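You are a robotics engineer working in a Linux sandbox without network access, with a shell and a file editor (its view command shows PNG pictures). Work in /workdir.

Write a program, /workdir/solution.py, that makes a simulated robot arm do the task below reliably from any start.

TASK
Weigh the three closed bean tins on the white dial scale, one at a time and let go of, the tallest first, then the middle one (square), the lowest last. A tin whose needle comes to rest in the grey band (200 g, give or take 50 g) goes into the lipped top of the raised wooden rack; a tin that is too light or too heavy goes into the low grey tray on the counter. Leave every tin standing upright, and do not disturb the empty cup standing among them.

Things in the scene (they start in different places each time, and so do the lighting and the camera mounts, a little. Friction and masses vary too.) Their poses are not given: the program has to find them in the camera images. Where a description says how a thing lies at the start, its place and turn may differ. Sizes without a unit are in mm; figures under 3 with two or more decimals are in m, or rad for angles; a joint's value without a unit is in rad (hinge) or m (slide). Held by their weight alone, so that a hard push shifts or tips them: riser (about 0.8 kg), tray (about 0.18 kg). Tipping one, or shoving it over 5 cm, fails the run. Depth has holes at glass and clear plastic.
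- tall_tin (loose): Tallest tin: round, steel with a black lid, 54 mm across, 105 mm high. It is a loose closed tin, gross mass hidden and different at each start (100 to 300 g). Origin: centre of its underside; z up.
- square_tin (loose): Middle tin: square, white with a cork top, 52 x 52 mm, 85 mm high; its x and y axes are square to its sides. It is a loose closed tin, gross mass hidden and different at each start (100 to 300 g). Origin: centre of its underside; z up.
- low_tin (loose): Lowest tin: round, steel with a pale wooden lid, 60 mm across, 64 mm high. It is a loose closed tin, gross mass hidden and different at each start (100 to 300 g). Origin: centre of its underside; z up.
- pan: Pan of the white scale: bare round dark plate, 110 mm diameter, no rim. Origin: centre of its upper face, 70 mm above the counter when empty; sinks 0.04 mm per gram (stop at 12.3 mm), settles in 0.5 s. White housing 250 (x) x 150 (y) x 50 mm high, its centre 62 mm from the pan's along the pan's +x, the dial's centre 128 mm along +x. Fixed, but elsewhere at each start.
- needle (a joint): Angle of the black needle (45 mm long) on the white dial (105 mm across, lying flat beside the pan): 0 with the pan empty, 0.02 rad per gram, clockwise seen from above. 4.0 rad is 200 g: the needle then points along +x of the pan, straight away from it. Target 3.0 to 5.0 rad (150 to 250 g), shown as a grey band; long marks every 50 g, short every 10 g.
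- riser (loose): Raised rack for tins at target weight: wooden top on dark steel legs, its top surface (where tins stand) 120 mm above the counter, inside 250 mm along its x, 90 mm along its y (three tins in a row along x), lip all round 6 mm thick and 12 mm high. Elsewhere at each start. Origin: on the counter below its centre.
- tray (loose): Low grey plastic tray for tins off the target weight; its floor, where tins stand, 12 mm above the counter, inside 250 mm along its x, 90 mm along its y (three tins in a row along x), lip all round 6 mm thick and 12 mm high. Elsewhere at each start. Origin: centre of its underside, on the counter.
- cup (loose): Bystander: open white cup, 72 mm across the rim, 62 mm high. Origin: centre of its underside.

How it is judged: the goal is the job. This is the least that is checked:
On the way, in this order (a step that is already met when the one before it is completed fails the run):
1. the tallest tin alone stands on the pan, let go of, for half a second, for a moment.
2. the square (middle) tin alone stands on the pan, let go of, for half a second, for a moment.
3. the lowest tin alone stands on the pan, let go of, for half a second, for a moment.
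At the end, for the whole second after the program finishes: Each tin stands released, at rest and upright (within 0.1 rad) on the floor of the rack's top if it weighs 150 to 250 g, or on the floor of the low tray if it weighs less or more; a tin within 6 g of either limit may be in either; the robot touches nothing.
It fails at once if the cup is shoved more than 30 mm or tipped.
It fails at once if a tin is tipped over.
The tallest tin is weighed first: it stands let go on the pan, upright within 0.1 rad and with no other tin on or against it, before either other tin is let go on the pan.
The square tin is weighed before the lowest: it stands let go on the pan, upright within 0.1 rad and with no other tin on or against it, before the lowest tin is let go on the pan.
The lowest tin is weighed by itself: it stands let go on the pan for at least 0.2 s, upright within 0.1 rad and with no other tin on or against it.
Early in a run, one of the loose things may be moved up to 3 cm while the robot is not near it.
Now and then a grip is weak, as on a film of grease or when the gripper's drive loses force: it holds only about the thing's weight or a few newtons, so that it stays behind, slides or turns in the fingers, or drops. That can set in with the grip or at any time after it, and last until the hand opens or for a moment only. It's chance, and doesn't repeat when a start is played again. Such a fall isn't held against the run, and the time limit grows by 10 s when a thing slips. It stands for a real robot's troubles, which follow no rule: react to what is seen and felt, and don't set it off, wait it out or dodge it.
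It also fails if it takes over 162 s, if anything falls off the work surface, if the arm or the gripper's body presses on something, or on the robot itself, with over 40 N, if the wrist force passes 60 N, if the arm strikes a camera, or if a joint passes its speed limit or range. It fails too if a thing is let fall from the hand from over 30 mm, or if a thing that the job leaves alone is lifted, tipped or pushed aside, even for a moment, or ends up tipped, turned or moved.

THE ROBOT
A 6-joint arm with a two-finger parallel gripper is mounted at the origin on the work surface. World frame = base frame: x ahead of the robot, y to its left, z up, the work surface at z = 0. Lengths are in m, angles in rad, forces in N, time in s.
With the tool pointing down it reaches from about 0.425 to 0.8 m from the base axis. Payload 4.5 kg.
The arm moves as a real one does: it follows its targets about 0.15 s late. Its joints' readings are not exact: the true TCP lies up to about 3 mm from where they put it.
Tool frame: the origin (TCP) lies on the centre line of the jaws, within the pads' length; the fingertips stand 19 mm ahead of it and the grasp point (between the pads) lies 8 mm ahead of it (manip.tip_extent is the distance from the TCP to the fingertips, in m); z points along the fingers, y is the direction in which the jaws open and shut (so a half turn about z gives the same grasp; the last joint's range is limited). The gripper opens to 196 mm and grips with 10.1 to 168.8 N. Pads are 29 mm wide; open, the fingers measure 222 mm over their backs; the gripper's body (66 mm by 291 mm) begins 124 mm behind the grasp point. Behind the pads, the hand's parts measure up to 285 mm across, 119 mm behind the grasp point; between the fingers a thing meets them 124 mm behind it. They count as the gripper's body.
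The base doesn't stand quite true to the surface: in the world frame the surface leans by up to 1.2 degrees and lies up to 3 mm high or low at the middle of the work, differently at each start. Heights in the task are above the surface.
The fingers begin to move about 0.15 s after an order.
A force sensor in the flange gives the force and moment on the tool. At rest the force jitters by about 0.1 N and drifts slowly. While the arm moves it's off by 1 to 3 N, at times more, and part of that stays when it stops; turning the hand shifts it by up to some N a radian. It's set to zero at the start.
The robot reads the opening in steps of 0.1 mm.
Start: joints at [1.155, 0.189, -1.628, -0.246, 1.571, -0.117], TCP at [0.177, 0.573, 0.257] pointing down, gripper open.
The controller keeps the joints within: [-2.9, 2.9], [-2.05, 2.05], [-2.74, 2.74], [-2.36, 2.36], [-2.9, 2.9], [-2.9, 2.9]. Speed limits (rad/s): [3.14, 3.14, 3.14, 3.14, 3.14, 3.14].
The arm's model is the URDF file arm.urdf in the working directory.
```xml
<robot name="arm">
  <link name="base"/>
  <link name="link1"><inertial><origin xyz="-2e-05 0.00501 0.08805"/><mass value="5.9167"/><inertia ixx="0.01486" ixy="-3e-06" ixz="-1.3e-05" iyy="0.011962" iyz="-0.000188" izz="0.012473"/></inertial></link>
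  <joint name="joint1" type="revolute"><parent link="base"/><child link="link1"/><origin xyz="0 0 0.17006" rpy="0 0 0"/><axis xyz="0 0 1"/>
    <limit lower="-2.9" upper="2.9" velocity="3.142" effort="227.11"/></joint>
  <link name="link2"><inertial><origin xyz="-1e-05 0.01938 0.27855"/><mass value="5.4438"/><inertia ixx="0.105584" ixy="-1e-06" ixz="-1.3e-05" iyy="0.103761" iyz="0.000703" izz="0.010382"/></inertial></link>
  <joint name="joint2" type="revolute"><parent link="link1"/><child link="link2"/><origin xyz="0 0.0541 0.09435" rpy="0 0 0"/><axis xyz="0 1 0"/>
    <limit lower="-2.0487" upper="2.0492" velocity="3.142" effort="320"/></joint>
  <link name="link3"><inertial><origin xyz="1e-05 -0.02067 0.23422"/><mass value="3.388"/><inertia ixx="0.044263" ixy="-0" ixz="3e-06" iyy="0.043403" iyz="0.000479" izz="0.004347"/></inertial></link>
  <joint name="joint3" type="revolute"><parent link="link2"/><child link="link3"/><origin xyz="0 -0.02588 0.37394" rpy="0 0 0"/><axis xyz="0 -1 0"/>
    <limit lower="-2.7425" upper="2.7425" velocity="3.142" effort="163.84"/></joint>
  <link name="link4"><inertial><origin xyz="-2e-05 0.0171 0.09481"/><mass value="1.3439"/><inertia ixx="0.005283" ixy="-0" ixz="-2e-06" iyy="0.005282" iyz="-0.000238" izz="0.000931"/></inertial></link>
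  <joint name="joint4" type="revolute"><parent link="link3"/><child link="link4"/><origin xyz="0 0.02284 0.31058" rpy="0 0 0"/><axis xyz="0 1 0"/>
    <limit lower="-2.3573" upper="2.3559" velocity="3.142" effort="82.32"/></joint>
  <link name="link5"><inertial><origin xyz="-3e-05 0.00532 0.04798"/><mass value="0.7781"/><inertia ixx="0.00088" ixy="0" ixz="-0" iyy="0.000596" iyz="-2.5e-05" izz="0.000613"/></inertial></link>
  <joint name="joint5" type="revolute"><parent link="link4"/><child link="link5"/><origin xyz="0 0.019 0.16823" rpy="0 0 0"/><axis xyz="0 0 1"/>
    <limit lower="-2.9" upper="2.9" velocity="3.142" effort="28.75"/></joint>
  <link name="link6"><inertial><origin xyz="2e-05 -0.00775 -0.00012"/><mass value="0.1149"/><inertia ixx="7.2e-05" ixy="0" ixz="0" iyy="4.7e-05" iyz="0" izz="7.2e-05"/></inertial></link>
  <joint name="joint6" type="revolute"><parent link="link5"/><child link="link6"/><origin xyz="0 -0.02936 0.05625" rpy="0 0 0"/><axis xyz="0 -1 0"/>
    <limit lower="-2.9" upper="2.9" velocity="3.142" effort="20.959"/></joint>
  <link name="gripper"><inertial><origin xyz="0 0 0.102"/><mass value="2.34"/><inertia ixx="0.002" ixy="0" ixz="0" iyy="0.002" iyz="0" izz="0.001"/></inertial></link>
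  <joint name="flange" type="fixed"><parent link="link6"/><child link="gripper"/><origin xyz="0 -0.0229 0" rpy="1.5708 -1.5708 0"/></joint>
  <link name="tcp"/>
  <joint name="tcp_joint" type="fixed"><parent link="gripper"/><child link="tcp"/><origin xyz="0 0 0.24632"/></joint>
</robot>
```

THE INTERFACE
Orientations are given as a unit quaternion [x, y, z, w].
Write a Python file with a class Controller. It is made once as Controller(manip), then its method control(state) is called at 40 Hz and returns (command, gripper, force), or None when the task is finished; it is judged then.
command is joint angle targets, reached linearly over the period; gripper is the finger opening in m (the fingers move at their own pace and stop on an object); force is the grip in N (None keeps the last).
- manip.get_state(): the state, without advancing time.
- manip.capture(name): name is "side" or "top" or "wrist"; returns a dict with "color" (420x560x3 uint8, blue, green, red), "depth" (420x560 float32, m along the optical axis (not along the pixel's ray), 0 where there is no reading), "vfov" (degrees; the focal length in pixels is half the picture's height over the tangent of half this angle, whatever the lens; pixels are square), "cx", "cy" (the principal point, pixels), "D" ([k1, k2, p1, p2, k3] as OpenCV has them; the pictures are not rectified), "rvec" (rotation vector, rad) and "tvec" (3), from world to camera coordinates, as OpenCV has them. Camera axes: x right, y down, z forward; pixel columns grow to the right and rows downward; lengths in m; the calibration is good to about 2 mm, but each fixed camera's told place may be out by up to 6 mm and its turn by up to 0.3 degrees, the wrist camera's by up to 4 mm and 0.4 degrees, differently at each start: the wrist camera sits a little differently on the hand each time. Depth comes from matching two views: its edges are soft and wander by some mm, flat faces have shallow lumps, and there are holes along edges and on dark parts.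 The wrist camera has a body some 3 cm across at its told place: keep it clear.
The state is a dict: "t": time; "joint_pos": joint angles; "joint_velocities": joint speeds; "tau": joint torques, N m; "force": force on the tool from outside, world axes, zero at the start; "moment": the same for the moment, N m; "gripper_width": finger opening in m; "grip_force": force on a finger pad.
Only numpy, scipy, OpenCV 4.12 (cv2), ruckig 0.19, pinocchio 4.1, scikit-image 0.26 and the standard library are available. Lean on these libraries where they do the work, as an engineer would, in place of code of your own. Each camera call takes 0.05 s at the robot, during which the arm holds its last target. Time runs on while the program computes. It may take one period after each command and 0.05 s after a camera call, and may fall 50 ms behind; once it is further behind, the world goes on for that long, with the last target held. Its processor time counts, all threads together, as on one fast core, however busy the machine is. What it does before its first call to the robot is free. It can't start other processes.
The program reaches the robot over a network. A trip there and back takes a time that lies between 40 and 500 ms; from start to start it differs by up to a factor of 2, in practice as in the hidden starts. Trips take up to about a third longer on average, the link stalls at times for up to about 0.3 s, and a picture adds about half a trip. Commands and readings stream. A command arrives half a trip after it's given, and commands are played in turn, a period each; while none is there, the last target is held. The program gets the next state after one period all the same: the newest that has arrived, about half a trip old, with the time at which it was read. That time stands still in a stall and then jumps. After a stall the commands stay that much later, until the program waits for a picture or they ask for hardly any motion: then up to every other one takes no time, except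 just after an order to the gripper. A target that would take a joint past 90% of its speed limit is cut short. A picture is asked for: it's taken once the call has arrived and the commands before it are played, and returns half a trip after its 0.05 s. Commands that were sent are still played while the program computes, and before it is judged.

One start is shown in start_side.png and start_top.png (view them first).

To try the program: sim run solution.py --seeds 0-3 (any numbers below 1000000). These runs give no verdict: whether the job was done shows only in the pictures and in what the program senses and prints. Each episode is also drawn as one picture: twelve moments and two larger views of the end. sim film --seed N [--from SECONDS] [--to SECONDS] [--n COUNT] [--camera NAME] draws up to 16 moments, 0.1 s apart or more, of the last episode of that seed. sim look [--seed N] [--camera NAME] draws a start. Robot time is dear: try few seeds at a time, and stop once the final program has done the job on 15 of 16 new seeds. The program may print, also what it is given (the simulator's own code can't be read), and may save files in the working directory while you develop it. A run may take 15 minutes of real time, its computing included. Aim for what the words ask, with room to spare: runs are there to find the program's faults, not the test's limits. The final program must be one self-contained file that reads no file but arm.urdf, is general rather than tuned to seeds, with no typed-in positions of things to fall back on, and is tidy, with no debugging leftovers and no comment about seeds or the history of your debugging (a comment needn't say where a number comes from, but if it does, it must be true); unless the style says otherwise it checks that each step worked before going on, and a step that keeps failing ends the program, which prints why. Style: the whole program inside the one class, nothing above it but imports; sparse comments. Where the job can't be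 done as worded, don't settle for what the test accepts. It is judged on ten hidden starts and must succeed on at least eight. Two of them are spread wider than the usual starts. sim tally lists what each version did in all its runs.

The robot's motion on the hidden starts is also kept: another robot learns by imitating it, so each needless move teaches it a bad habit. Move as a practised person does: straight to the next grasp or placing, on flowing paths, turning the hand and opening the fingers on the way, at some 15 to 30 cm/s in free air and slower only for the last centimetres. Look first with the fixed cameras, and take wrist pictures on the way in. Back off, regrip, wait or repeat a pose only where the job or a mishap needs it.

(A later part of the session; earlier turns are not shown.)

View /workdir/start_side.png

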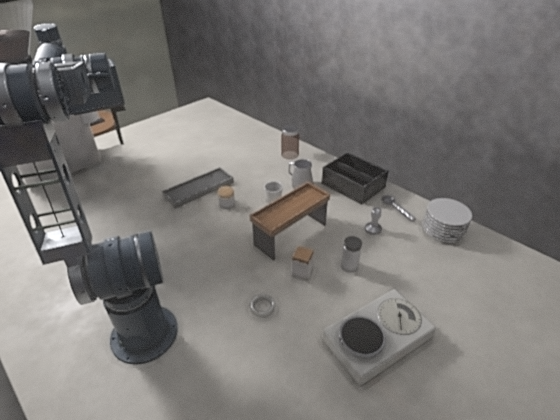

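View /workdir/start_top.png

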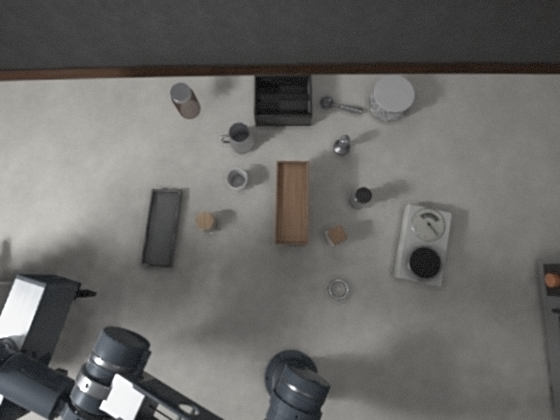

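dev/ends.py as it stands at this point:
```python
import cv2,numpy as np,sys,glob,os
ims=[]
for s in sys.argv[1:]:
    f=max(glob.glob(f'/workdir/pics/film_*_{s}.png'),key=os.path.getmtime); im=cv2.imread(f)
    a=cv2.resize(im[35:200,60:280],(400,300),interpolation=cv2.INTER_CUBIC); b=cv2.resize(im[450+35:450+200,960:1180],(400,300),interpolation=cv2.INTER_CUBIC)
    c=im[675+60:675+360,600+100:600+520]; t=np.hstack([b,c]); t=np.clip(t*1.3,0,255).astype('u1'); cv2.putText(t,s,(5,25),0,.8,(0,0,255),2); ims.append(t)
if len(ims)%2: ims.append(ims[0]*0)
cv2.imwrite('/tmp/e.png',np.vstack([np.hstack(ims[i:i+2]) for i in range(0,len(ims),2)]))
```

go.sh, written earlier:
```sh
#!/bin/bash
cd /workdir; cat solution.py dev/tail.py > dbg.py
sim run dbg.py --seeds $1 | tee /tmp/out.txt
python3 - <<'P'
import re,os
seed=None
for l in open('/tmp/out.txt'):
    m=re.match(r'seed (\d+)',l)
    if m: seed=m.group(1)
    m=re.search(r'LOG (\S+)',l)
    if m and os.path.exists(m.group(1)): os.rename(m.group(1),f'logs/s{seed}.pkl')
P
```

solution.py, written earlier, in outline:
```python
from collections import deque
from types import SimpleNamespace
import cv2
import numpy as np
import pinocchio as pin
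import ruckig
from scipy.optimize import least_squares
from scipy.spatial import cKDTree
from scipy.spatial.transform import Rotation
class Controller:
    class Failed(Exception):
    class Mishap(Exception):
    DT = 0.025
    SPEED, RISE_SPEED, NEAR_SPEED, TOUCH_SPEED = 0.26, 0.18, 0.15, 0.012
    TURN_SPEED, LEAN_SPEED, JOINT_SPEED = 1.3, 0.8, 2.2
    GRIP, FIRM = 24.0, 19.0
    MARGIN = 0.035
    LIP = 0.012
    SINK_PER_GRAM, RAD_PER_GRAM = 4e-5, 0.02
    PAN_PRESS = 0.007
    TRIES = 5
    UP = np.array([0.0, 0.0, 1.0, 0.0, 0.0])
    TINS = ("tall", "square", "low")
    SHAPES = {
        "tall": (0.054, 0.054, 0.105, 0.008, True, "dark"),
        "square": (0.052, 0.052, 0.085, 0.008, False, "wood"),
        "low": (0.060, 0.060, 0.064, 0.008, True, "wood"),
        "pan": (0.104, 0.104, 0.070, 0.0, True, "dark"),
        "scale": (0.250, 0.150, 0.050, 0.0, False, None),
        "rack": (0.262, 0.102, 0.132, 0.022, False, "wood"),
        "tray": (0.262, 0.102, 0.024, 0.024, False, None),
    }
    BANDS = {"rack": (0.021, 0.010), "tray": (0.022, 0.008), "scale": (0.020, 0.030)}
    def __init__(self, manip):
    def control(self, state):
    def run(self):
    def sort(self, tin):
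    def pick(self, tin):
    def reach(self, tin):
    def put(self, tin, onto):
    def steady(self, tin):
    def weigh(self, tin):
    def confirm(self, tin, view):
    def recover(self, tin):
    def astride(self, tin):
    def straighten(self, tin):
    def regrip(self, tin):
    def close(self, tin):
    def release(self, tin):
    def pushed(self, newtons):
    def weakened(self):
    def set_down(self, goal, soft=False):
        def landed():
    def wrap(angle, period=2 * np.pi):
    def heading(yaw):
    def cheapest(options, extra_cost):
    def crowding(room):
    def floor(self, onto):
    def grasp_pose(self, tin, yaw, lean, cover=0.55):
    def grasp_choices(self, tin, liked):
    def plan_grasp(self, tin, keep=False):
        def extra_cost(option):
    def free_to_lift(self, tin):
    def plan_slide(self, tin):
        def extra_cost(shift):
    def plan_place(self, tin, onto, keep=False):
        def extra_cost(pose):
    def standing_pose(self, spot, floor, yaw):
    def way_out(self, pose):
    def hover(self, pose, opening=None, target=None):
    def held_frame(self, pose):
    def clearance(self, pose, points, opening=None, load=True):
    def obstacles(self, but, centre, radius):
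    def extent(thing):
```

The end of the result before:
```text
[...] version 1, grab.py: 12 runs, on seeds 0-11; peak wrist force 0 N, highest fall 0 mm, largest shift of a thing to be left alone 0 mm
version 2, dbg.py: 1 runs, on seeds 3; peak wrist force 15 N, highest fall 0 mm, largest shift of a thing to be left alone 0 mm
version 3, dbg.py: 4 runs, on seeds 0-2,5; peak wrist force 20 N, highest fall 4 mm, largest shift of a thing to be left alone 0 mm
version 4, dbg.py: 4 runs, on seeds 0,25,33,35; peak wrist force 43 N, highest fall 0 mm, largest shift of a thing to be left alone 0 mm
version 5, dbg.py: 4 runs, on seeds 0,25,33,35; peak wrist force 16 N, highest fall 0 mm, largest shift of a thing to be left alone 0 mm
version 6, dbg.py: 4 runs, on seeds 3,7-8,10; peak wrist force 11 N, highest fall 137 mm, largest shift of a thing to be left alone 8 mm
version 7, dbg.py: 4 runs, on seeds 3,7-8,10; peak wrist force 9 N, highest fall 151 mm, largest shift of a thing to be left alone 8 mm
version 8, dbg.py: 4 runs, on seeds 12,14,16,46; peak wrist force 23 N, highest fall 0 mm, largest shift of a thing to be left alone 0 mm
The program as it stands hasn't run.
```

```bash
cd /workdir && time sim run solution.py --seeds 100-103
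```

```text
seed 100: ran (47.93 s, 0.17 s of it while the program computed)
  peaks (forces smoothed over 0.04 s; joint_speed as a share of its limit): {'wrist_N': 16.98, 'joint_speed': 0.47}
  printed:
    tall tin: 229 g, in the rack
    square tin: 177 g, in the rack
    low tin: 120 g, in the tray
    all three tins weighed and sorted
seed 101: ran (50.33 s, 0.62 s of it while the program computed)
  peaks (forces smoothed over 0.04 s; joint_speed as a share of its limit): {'wrist_N': 13.73, 'joint_speed': 0.35}
  printed:
    tall tin: 119 g, in the tray
    square tin: 119 g, in the tray
    low tin: 143 g, in the tray
    all three tins weighed and sorted
seed 102: ran (50.14 s, 0.26 s of it while the program computed)
  peaks (forces smoothed over 0.04 s; joint_speed as a share of its limit): {'wrist_N': 9.74, 'joint_speed': 0.26}
  printed:
    tall tin: the grip went weak
    tall tin: 148 g, in the tray
    square tin: 170 g, in the rack
    low tin: 212 g, in the rack
    all three tins weighed and sorted
seed 103: ran (51.32 s, 0.47 s of it while the program computed)
  peaks (forces smoothed over 0.04 s; joint_speed as a share of its limit): {'wrist_N': 14.01, 'joint_speed': 0.33}
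  printed:
    tall tin: 133 g, in the tray
    square tin: 295 g, in the tray
    low tin: 232 g, in the rack
    all three tins weighed and sorted
seed 100 drawn, picture: /workdir/pics/film_41_100.png
seed 101 drawn, picture: /workdir/pics/film_41_101.png
seed 102 drawn, picture: /workdir/pics/film_41_102.png
seed 103 drawn, picture: /workdir/pics/film_41_103.png
4 run

real	1m42.246s
user	0m0.053s
sys	0m0.007s
```

View /workdir/pics/film_41_100.png

```bash
cd /workdir && python3 dev/ends.py 100 101 102 103
```

View /tmp/e.png

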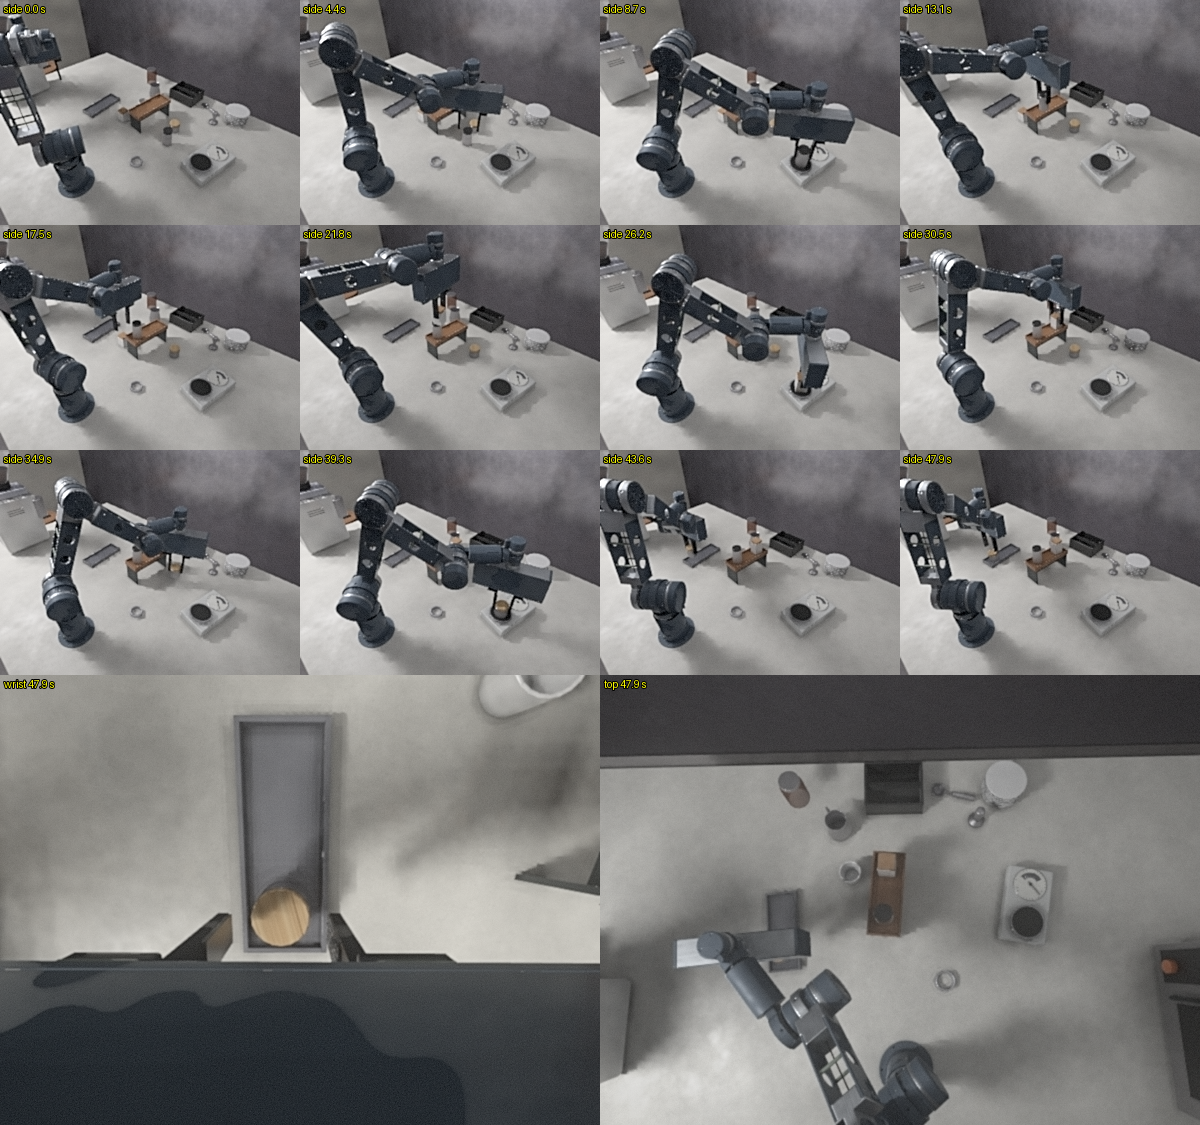

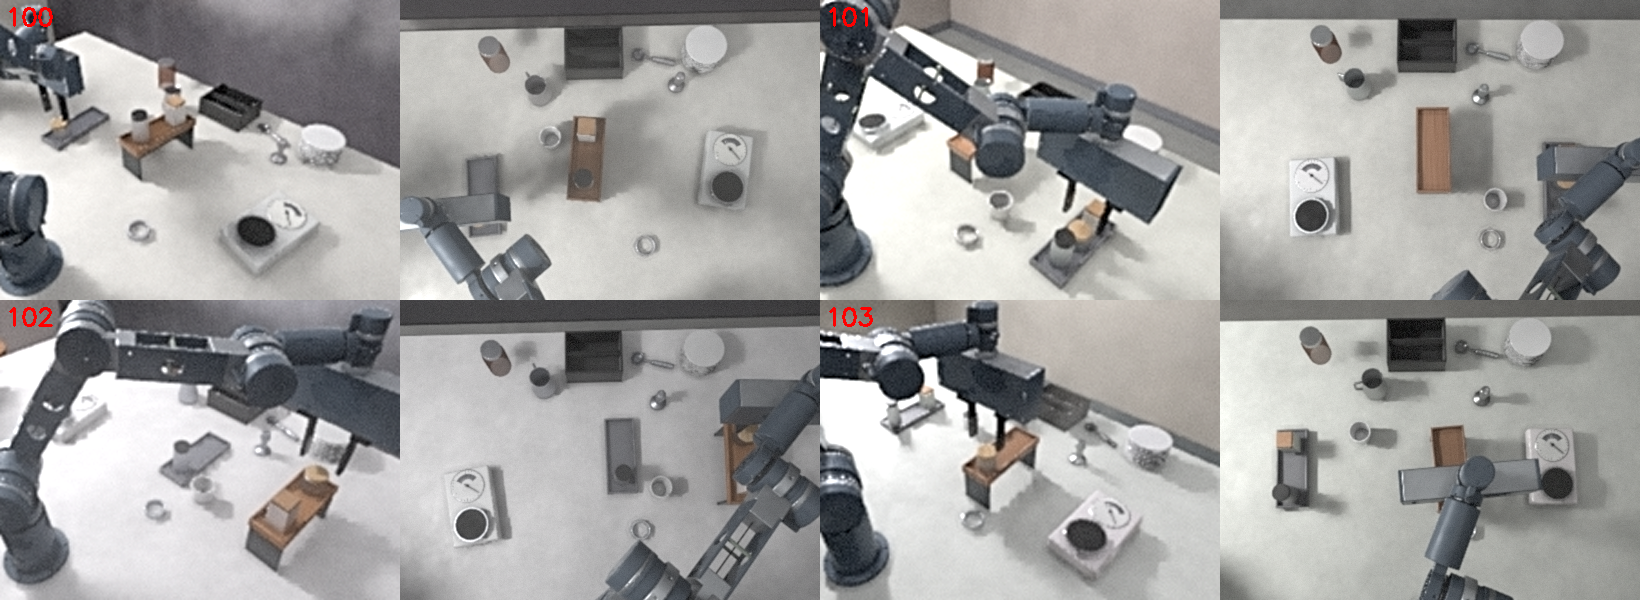

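```bash
cd /workdir && sim film --seed 102 --from 10 --to 17.5 --n 16 --camera wrist; sim run solution.py --seeds 104-107
```

```text
picture: /workdir/pics/part_2_102.png
seed 104: ran (48.16 s, 0.2 s of it while the program computed)
  peaks (forces smoothed over 0.04 s; joint_speed as a share of its limit): {'wrist_N': 7.84, 'joint_speed': 0.35}
  printed:
    tall tin: 189 g, in the rack
    square tin: 170 g, in the rack
    low tin: 174 g, in the rack
    all three tins weighed and sorted
seed 105: ran (45.96 s, 0.21 s of it while the program computed)
  peaks (forces smoothed over 0.04 s; joint_speed as a share of its limit): {'wrist_N': 11.83, 'joint_speed': 0.26}
  printed:
    tall tin: 271 g, in the tray
    square tin: 164 g, in the rack
    low tin: 132 g, in the tray
    all three tins weighed and sorted
seed 106: ran (50.17 s, 0.2 s of it while the program computed)
  peaks (forces smoothed over 0.04 s; joint_speed as a share of its limit): {'wrist_N': 8.79, 'joint_speed': 0.27}
  printed:
    tall tin: 272 g, in the tray
    square tin: 123 g, in the tray
    low tin: 238 g, in the rack
    all three tins weighed and sorted
seed 107: ran (45.54 s, 0.43 s of it while the program computed)
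  peaks (forces smoothed over 0.04 s; joint_speed as a share of its limit): {'wrist_N': 11.84, 'joint_speed': 0.36}
  printed:
    tall tin: 187 g, in the rack
    square tin: 168 g, in the rack
    low tin: 150 g, in the tray
    all three tins weighed and sorted
seed 104 drawn, picture: /workdir/pics/film_45_104.png
seed 105 drawn, picture: /workdir/pics/film_45_105.png
seed 106 drawn, picture: /workdir/pics/film_45_106.png
seed 107 drawn, picture: /workdir/pics/film_45_107.png
4 run
```

View /workdir/pics/part_2_102.png

```bash
cd /workdir && python3 dev/ends.py 104 105 106 107
```

View /tmp/e.png

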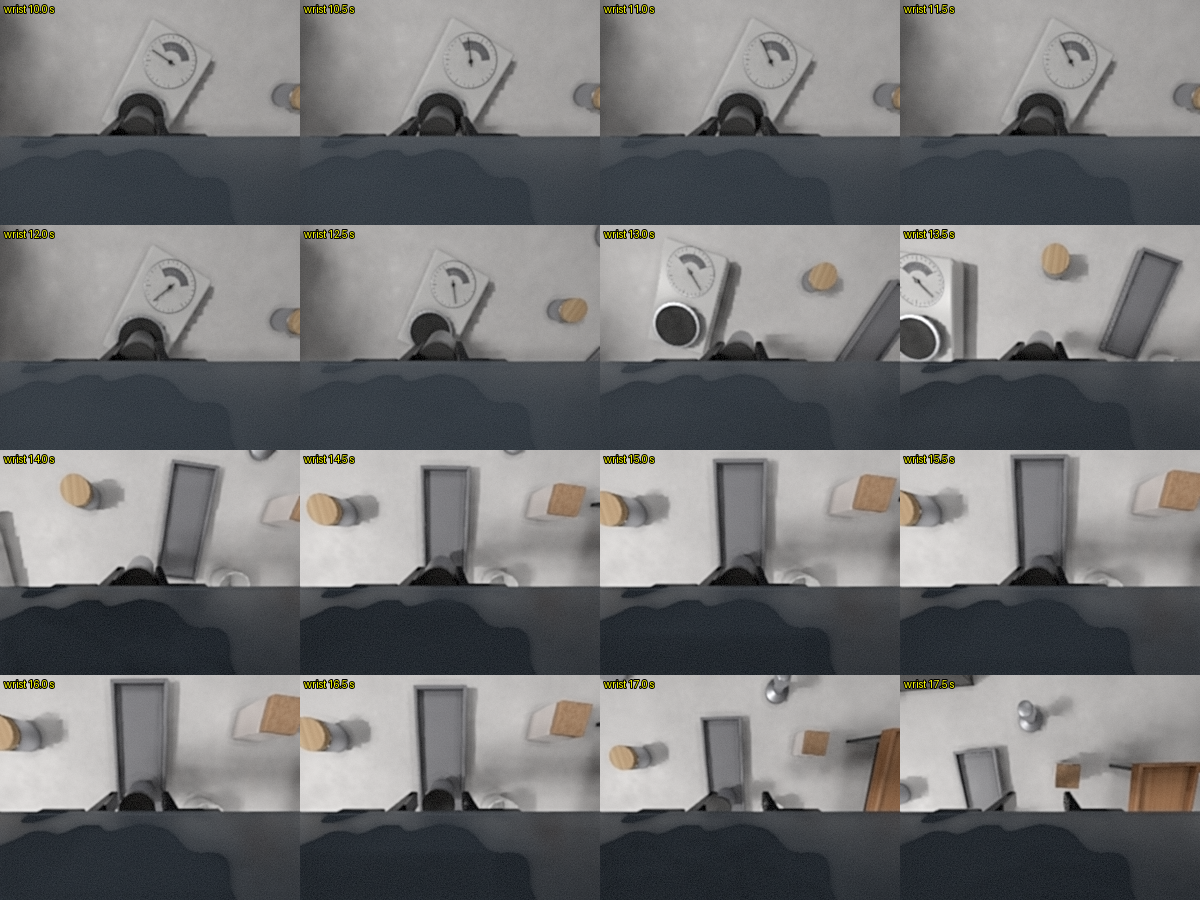

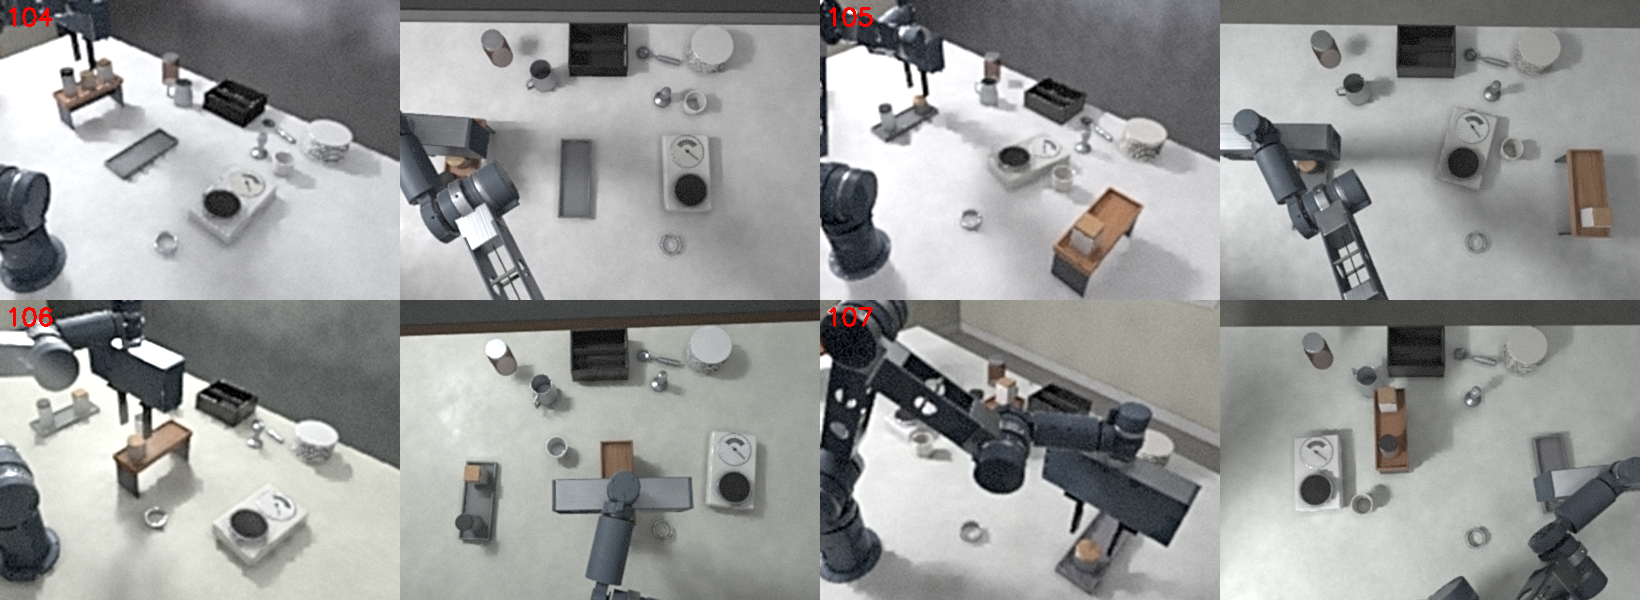

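```bash
cd /workdir && sim run solution.py --seeds 108-111 && python3 dev/ends.py 108 109 110 111
```

View /tmp/e.png

```text
seed 108: ran (45.68 s, 0.43 s of it while the program computed)
  peaks (forces smoothed over 0.04 s; joint_speed as a share of its limit): {'wrist_N': 16.42, 'joint_speed': 0.55}
  printed:
    tall tin: 188 g, in the rack
    square tin: 216 g, in the rack
    low tin: 125 g, in the tray
    all three tins weighed and sorted
seed 109: ran (7.28 s, 0.72 s of it while the program computed)
  peaks (forces smoothed over 0.04 s; joint_speed as a share of its limit): {'wrist_N': 2.29, 'joint_speed': 0.27}
  printed:
    stopped: there is no room for the fingers round the tall tin
seed 110: ran (50.48 s, 0.6 s of it while the program computed)
  peaks (forces smoothed over 0.04 s; joint_speed as a share of its limit): {'wrist_N': 14.34, 'joint_speed': 0.45}
  printed:
    tall tin: 158 g, in the rack
    square tin: 280 g, in the tray
    low tin: 224 g, in the rack
    all three tins weighed and sorted
seed 111: ran (53.01 s, 0.51 s of it while the program computed)
  peaks (forces smoothed over 0.04 s; joint_speed as a share of its limit): {'wrist_N': 15.06, 'joint_speed': 0.49}
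  printed:
    tall tin: 208 g, in the rack
    square tin: 205 g, in the rack
    low tin: 146 g, in the tray
    all three tins weighed and sorted
seed 108 drawn, picture: /workdir/pics/film_49_108.png
seed 109 drawn, picture: /workdir/pics/film_49_109.png
seed 110 drawn, picture: /workdir/pics/film_49_110.png
seed 111 drawn, picture: /workdir/pics/film_49_111.png
4 run
```

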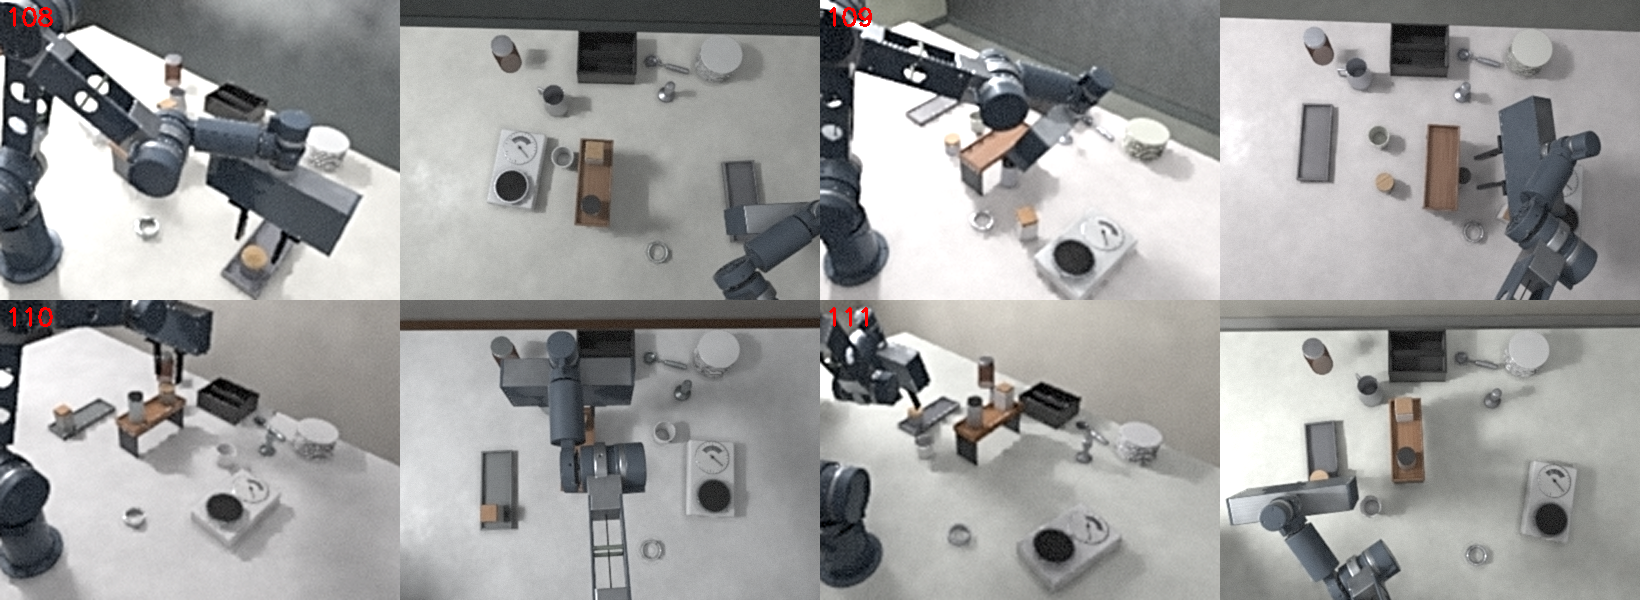

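```bash
cd /workdir && export OMP_NUM_THREADS=1 OPENBLAS_NUM_THREADS=1; dev/go.sh 109; python3 dev/show.py 109 v; cat dev/show.py dev/rec.py
```

View /tmp/m.png

```text
seed 109: ran (7.25 s, 0.68 s of it while the program computed)
  peaks (forces smoothed over 0.04 s; joint_speed as a share of its limit): {'wrist_N': 2.28, 'joint_speed': 0.26}
  printed:
    LOG logs/r1799227984940486541.pkl
    stopped: there is no room for the fingers round the tall tin
seed 109 drawn, picture: /workdir/pics/film_50_109.png
1 run
0.0 locate rack top True 0.0 [ 0.476  -0.074  -0.0408] moved [  0.  -2. -30.]
0.0 locate tray top True 0.0 [0.6    0.352  0.0042] moved [ 4.  0. 15.]
0.0 locate scale top True 0.0 [ 0.418  -0.448  -0.0908] moved [ -2.   0. -15.]
0.0 locate tall top True 0.0 [ 0.483 -0.127  0.   ] moved [-1. -3.  0.]
0.0 locate square top True 0.0 [ 0.367  -0.292  -0.4931] moved [ -1.    0.  -32.7]
0.0 locate low top True 0.0 [0.461 0.112 0.   ] moved [1. 0. 0.]
0.0 locate pan top True 0.0 [ 0.355 -0.45   0.   ] moved [-63.  -2.   0.]
0.0 grasp tall [ 0.482 -0.114  0.053 -1.504  0.85 ] 0.086
4.47 locate tall wrist True 0.0 [ 0.4868 -0.1243  0.    ] moved [3.8 2.7 0. ]
4.47 locate rack wrist True 0.0 [ 0.498  -0.062  -0.0483] moved [22.  12.  -7.5]
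4.47 grasp tall [ 0.486 -0.116  0.049 -1.504  0.5  ] 0.076
5.61 locate tall wrist True 0.0 [ 0.4818 -0.1013  0.    ] moved [-5. 23.  0.]
5.61 locate rack wrist True 0.0 [ 0.504  -0.06   -0.0483] moved [6. 2. 0.]
0.0 sort/pick/reach/travel/follow [ 0.178  0.567  0.249  1.272 -0.019] w 0.1965 fz 0.0
5.61  [ 0.49  -0.168  0.145 -1.504  0.501] w 0.086 fz 0.6
cpu>40ms [(0.0, 1.2), (4.5, 0.41), (5.6, 0.38)]
from u import *
import sys
S,T,E=log(int(sys.argv[1]))
for e in E: print(round(e[0],2),*e[1:])
if len(sys.argv)>2:
  last=None
  for k in T:
    n='/'.join(k['names'])
    if n!=last: print(round(k['state']['t'],2),n,k['pose'].round(3),'w',round(k['state']['gripper_width'],4),'fz',round(k['state']['force'][2],1))
    last=n
print('cpu>40ms',[(round(k['state']['t'],1),round(k['cpu'],2)) for k in T if k['cpu']>.04])
ims=[]
for i,s in enumerate(S):
    if i<2: continue
    im=s['shot']['color'][:300].copy() if s['name']=='wrist' else s['shot']['color'][60:360].copy()
    cv2.putText(im,f"{i} {s['t']:.1f} "+'/'.join(s['stack'][1:]),(5,292),0,.5,(0,255,255)); ims.append(im)
while len(ims)%3: ims.append(ims[0]*0)
cv2.imwrite('/tmp/m.png',np.vstack([np.hstack(ims[i:i+3]) for i in range(0,len(ims),3)]))
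from u import *
import sys
ims=[]
for seed in sys.argv[1:]:
    S,T,E=log(int(seed)); print('==',seed)
    t0=min([s['t'] for s in S if 'recover' in s['stack']]+[99])
    for e in E:
        if e[0]>=t0-.1 and e[1]!='dial': print(round(e[0],2),*e[1:])
    for i,s in enumerate(S):
        if s['t']>=t0-.1 and ('recover' in s['stack'] or 'reach' in s['stack'] and s['t']<t0+8):
            im=s['shot']['color'][:300].copy(); cv2.putText(im,f"{seed}: {i} {s['t']:.1f} "+'/'.join(s['stack'][1:]),(5,292),0,.5,(0,255,255)); ims.append(im)
while len(ims)%3: ims.append(ims[0]*0)
cv2.imwrite('/tmp/m.png',np.vstack([np.hstack(ims[i:i+3]) for i in range(0,len(ims),3)]))
```

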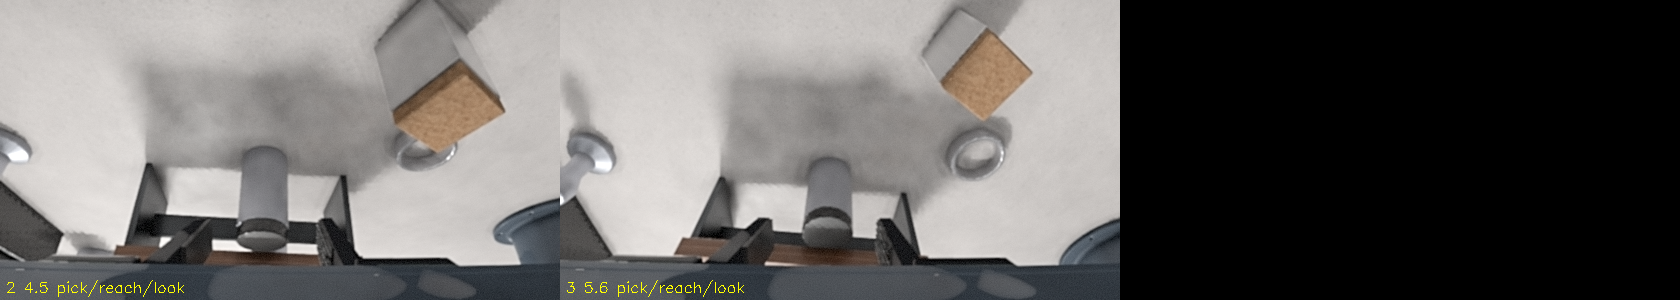

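```bash
cd /workdir/dev && cat u.py; cat feas2.py; ls ../logs ../data | head -80
```

```text
import pickle, numpy as np, cv2, pinocchio as pin
np.set_printoptions(precision=4, suppress=True, linewidth=160)
def load(i): return pickle.load(open(f'/workdir/data/s{i}.pkl','rb'))
def Kof(c):
    f=210/np.tan(np.radians(c['vfov'])/2)
    return np.array([[f,0,c['cx']],[0,f,c['cy']],[0,0,1]])
def cloud(c):
    u,v=np.meshgrid(np.arange(560.),np.arange(420.))
    n=cv2.undistortPoints(np.stack([u,v],-1).reshape(-1,1,2),Kof(c),np.array(c['D'])).reshape(420,560,2)
    P=np.dstack([n,np.ones((420,560))])*c['depth'][...,None]
    R=cv2.Rodrigues(np.array(c['rvec'],float))[0]
    return (P-np.array(c['tvec']))@R
def campose(c):
    R=cv2.Rodrigues(np.array(c['rvec'],float))[0]
    return R.T,-R.T@np.array(c['tvec'])
M=pin.buildModelFromUrdf('/workdir/arm.urdf'); Dt=M.createData(); F=M.getFrameId('tcp')
def fk(q):
    pin.framesForwardKinematics(M,Dt,np.array(q,float)); return Dt.oMf[F].rotation.copy(),Dt.oMf[F].translation.copy()
def log(seed):
    S,T,E=[],[],[]
    with open(f'/workdir/logs/s{seed}.pkl','rb') as f:
        while True:
            try: a,b,c=pickle.load(f)
            except Exception: break
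            S+=a;T+=b;E+=c
    return S,T,E
from off import *
import copy,collections
rng=np.random.default_rng(int(sys.argv[1])); res=collections.Counter(); cpu=[]
def play(c,g,pts=None):
    m=1
    for q,o,f in g:
        c.state['joint_pos']=q
        if pts is not None: m=min(m,c.clearance(c.pose,pts))
    return m
for i in range(12):
    d=load(i); c0=Controller(Fake(d)); c0.state=d['state']; c0.survey()
    for k in range(12):
        c=Controller(Fake(d)); c.__dict__.update(copy.deepcopy({k:v for k,v in c0.__dict__.items() if k not in('manip','model','data','job','rays')}))
        tin=c.tins[k%3]; r=c.rack; c.grips.append(30)
        for t,o in zip(c.tins[:k%3],(-.078,.078)): t.xy=r.xy+o*c.heading(r.yaw); t.base=.12; t.yaw=r.yaw
        for n in range(300):
            off=rng.uniform(.045,.1); al=rng.uniform(-.15,.15)
            tin.xy=r.xy+al*c.heading(r.yaw)+rng.choice([-1,1])*off*c.heading(r.yaw+np.pi/2); tin.yaw=rng.uniform(-.8,.8)
            P=c.obstacles(tin,tin.xy,1); P=P[P[:,2]<.107]
            if c.beyond(tin,P).min()>.015 and .425<np.hypot(*tin.xy)<.72 and abs(tin.xy[1])<.32: break
        else: continue
        c.pose=np.r_[c.pan.xy,.25,0,0]; c.q=c.solve(c.pose,np.r_[0,c.q_start[1:]],30)[0]; c.q_gap*=0
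        c.state=dict(d['state'],joint_pos=c.q,gripper_width=.08,grip_force=30); c.opening=.08
        stage='grasp'; info=''
        try:
            t0=time.process_time(); g,o=c.plan_grasp(tin); cpu.append(time.process_time()-t0); stage='go'; P=c.obstacles(tin,tin.xy,1)
            skew=0 if tin.round else abs(c.wrap(g[3]-tin.yaw,np.pi/2)); w=tin.width*(np.cos(skew)+np.sin(skew))
            a=play(c,c.travel(c.hover(g,o,tin),o),P); b=play(c,c.follow(c.descent(g)),P); c.state['gripper_width']=w; play(c,c.close(tin))
            info=f'lean {g[4]:.2f} skew {skew:.2f} gap {(o-w)*500:.0f} travel {a*1000:.0f} in {b*1000:.0f}'
            if not c.free_to_lift(tin):
                stage='slide'; sh=c.plan_slide(tin); play(c,c.shift(sh)); tin.xy=c.held_frame(c.pose)[1][:2]; info+=f' slide {np.linalg.norm(sh)*1000:.0f}'
                if not c.free_to_lift(tin):
                    c.held=None; c.opening=w+.024; e=play(c,c.straighten(tin),P); info+=f' str {e*1000:.0f} astride {c.astride(tin)}'; b=min(b,e); play(c,c.close(tin))
                    if not c.free_to_lift(tin): raise c.Failed('not free')
            stage='place'; p=c.plan_place(tin,c.pan); stage='carry'; e=play(c,c.travel(c.hover(p)),P); info+=f' carry {e*1000:.0f}'
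            stage='ok' if min(a,b,e)>.004 and skew<.01 else 'skew' if min(a,b,e)>.004 else 'tight'
        except (c.Failed,AssertionError) as e: stage+=' '+str(e)[:20]
        res[stage]+=1
        if stage!='ok' : print(i,tin.name,stage,'off %.0f along %.0f yaw %.2f'%(off*1000,al*1000,tin.yaw-r.yaw),info)
print(res,np.percentile(cpu,[50,90,100]))
../data:
s0.pkl
s1.pkl
s10.pkl
s11.pkl
s2.pkl
s3.pkl
s4.pkl
s5.pkl
s6.pkl
s7.pkl
s8.pkl
s9.pkl

../logs:
s0.pkl
s1.pkl
s10.pkl
s109.pkl
s12.pkl
s14.pkl
s16.pkl
s2.pkl
s25.pkl
s3.pkl
s33.pkl
s35.pkl
s46.pkl
s5.pkl
s7.pkl
s8.pkl
```

```bash
cd /workdir/dev && cat off.py; cat > rp.py <<'EOF'
from u import *
import sys,copy,time,os
os.chdir('/workdir'); sys.path.insert(0,'/workdir')
from solution import Controller
class One:
    tip_extent=0.019
    def capture(s,n): return s.shot
def at(S,i,C=Controller):
    m=One(); m.shot=S[i]['shot']; c=C(m); c.__dict__.update(copy.deepcopy(S[i]['snap'])); return c,c.look(S[i]['name'])
def ev(c,thing,view,centre,cells,step):
    sc=c.evidence(thing,view,centre,cells,step); col=c.rectify(view,[view.colour],centre,thing.base+thing.height,cells,step)[0]
    return np.hstack([cv2.resize(x,(420,420),interpolation=cv2.INTER_NEAREST) for x in (col,cv2.cvtColor(((sc+1)*127).astype('u1'),8))])
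EOF
cat > t1.py <<'EOF'
from rp import *
S,T,E=log(109); rows=[]
for i in (1,2,3):
    c,v=at(S,i)
    if i==1: c,_=at(S,2); c.level=np.eye(3); c.origin=np.zeros(3); c.manip.shot=S[1]['shot']; v=c.look('top')
    t=c.tins[0]
    rows.append(np.hstack([ev(c,t,v,t.xy,80,.001),ev(c,c.rack,v,c.rack.xy,95,.002)]))
    print(i,c.match(t,v,t.xy,.045,[0],.001,.3),c.match(c.rack,v,c.rack.xy,.04,c.rack.yaw+np.array([-.06,0,.06]),.002,.3), v.eye)
cv2.imwrite('/tmp/m.png',np.vstack(rows))
EOF
OMP_NUM_THREADS=1 python3 t1.py
```

View /tmp/m.png

```text
import sys,os,time; sys.path.insert(0,'/workdir'); sys.path.insert(0,'/workdir/dev'); os.chdir('/workdir')
from u import *
from solution import Controller
class Fake:
    tip_extent=.019
    def __init__(s,d): s.d=d
    def capture(s,n): return s.d[n]
def draw(c,view,ctr=(.55,0),cells=300,step=.002):
    ctr=np.array(ctr)
    im=c.rectify(view,[view.colour],ctr,0.0,cells,step)[0]; im=np.clip(im*1.2,0,255).astype('u1')
    def px(p): return ((p[:,:2]-ctr)/step+cells).astype(int)
    for p,z in zip(px(c.clutter),c.clutter[:,2]): cv2.circle(im,tuple(p),0,(255,int(z*1500),0))
    for n,t in c.things.items():
        o=c.outline(t); o=o[o[:,2]==o[:,2].max()]
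        cv2.polylines(im,[cv2.convexHull(px(o))],True,(0,0,255))
    return im
if __name__=='__main__':
  ims=[]
  for i in range(12):
    d=load(i); c=Controller(Fake(d)); c.state=d['state']
    t=time.process_time(); c.survey(); t=time.process_time()-t
    print(i,round(t,2),len(c.clutter),{n:round(float(t.seen),2) for n,t in c.things.items()},c.camera_shift)
    c.level=np.eye(3); c.origin=np.zeros(3); v=c.look('top')
    im=draw(c,v)
    for n in c.TINS:
        t=time.process_time()
        try:
            g,o=c.plan_grasp(c.things[n]); print('   ',n,g,round(o,3),'clear',round(c.clearance(g,c.obstacles(c.things[n],g[:2],.3),o),3),round(time.process_time()-t,3))
            R=c.rotation(g)
            for s in (-1,1):
                b=np.array([[x,s*y,0] for x,y in ((-.0145,o/2),(.0145,o/2),(.0145,o/2+.013),(-.0145,o/2+.013))])@R.T+g[:3]
                cv2.polylines(im,[((b[:,:2]-[.55,0])/.002+300).astype(int)],True,(0,255,0))
        except c.Failed as e: print('   ',e)
        c.things[n].xy=np.array([2.,2])
    ims.append(np.rot90(im[40:560,140:500])[:,::-1][::-1][::-1].copy())
  cv2.imwrite('/tmp/m.png',np.vstack([np.hstack(ims[i:i+3]) for i in (0,3,6,9)]))
1 (array([ 0.483, -0.127]), 0.0, np.float32(0.3467341)) (array([ 0.476, -0.074]), np.float64(-0.040796326794896504), np.float32(0.8133417)) [0.3088 0.034  1.2282]
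2 (array([ 0.484, -0.138]), 0.0, np.float32(0.23415947)) (array([ 0.498, -0.062]), np.float64(-0.0482963267948965), np.float32(0.053798463)) [ 0.4869 -0.4153  0.2273]
3 (array([ 0.4818, -0.1013]), np.float64(6.967666727192553e-08), np.float32(0.43133584)) (array([ 0.504, -0.06 ]), np.float64(-0.0482963267948965), np.float32(0.071892135)) [ 0.4878 -0.359   0.3197]
```

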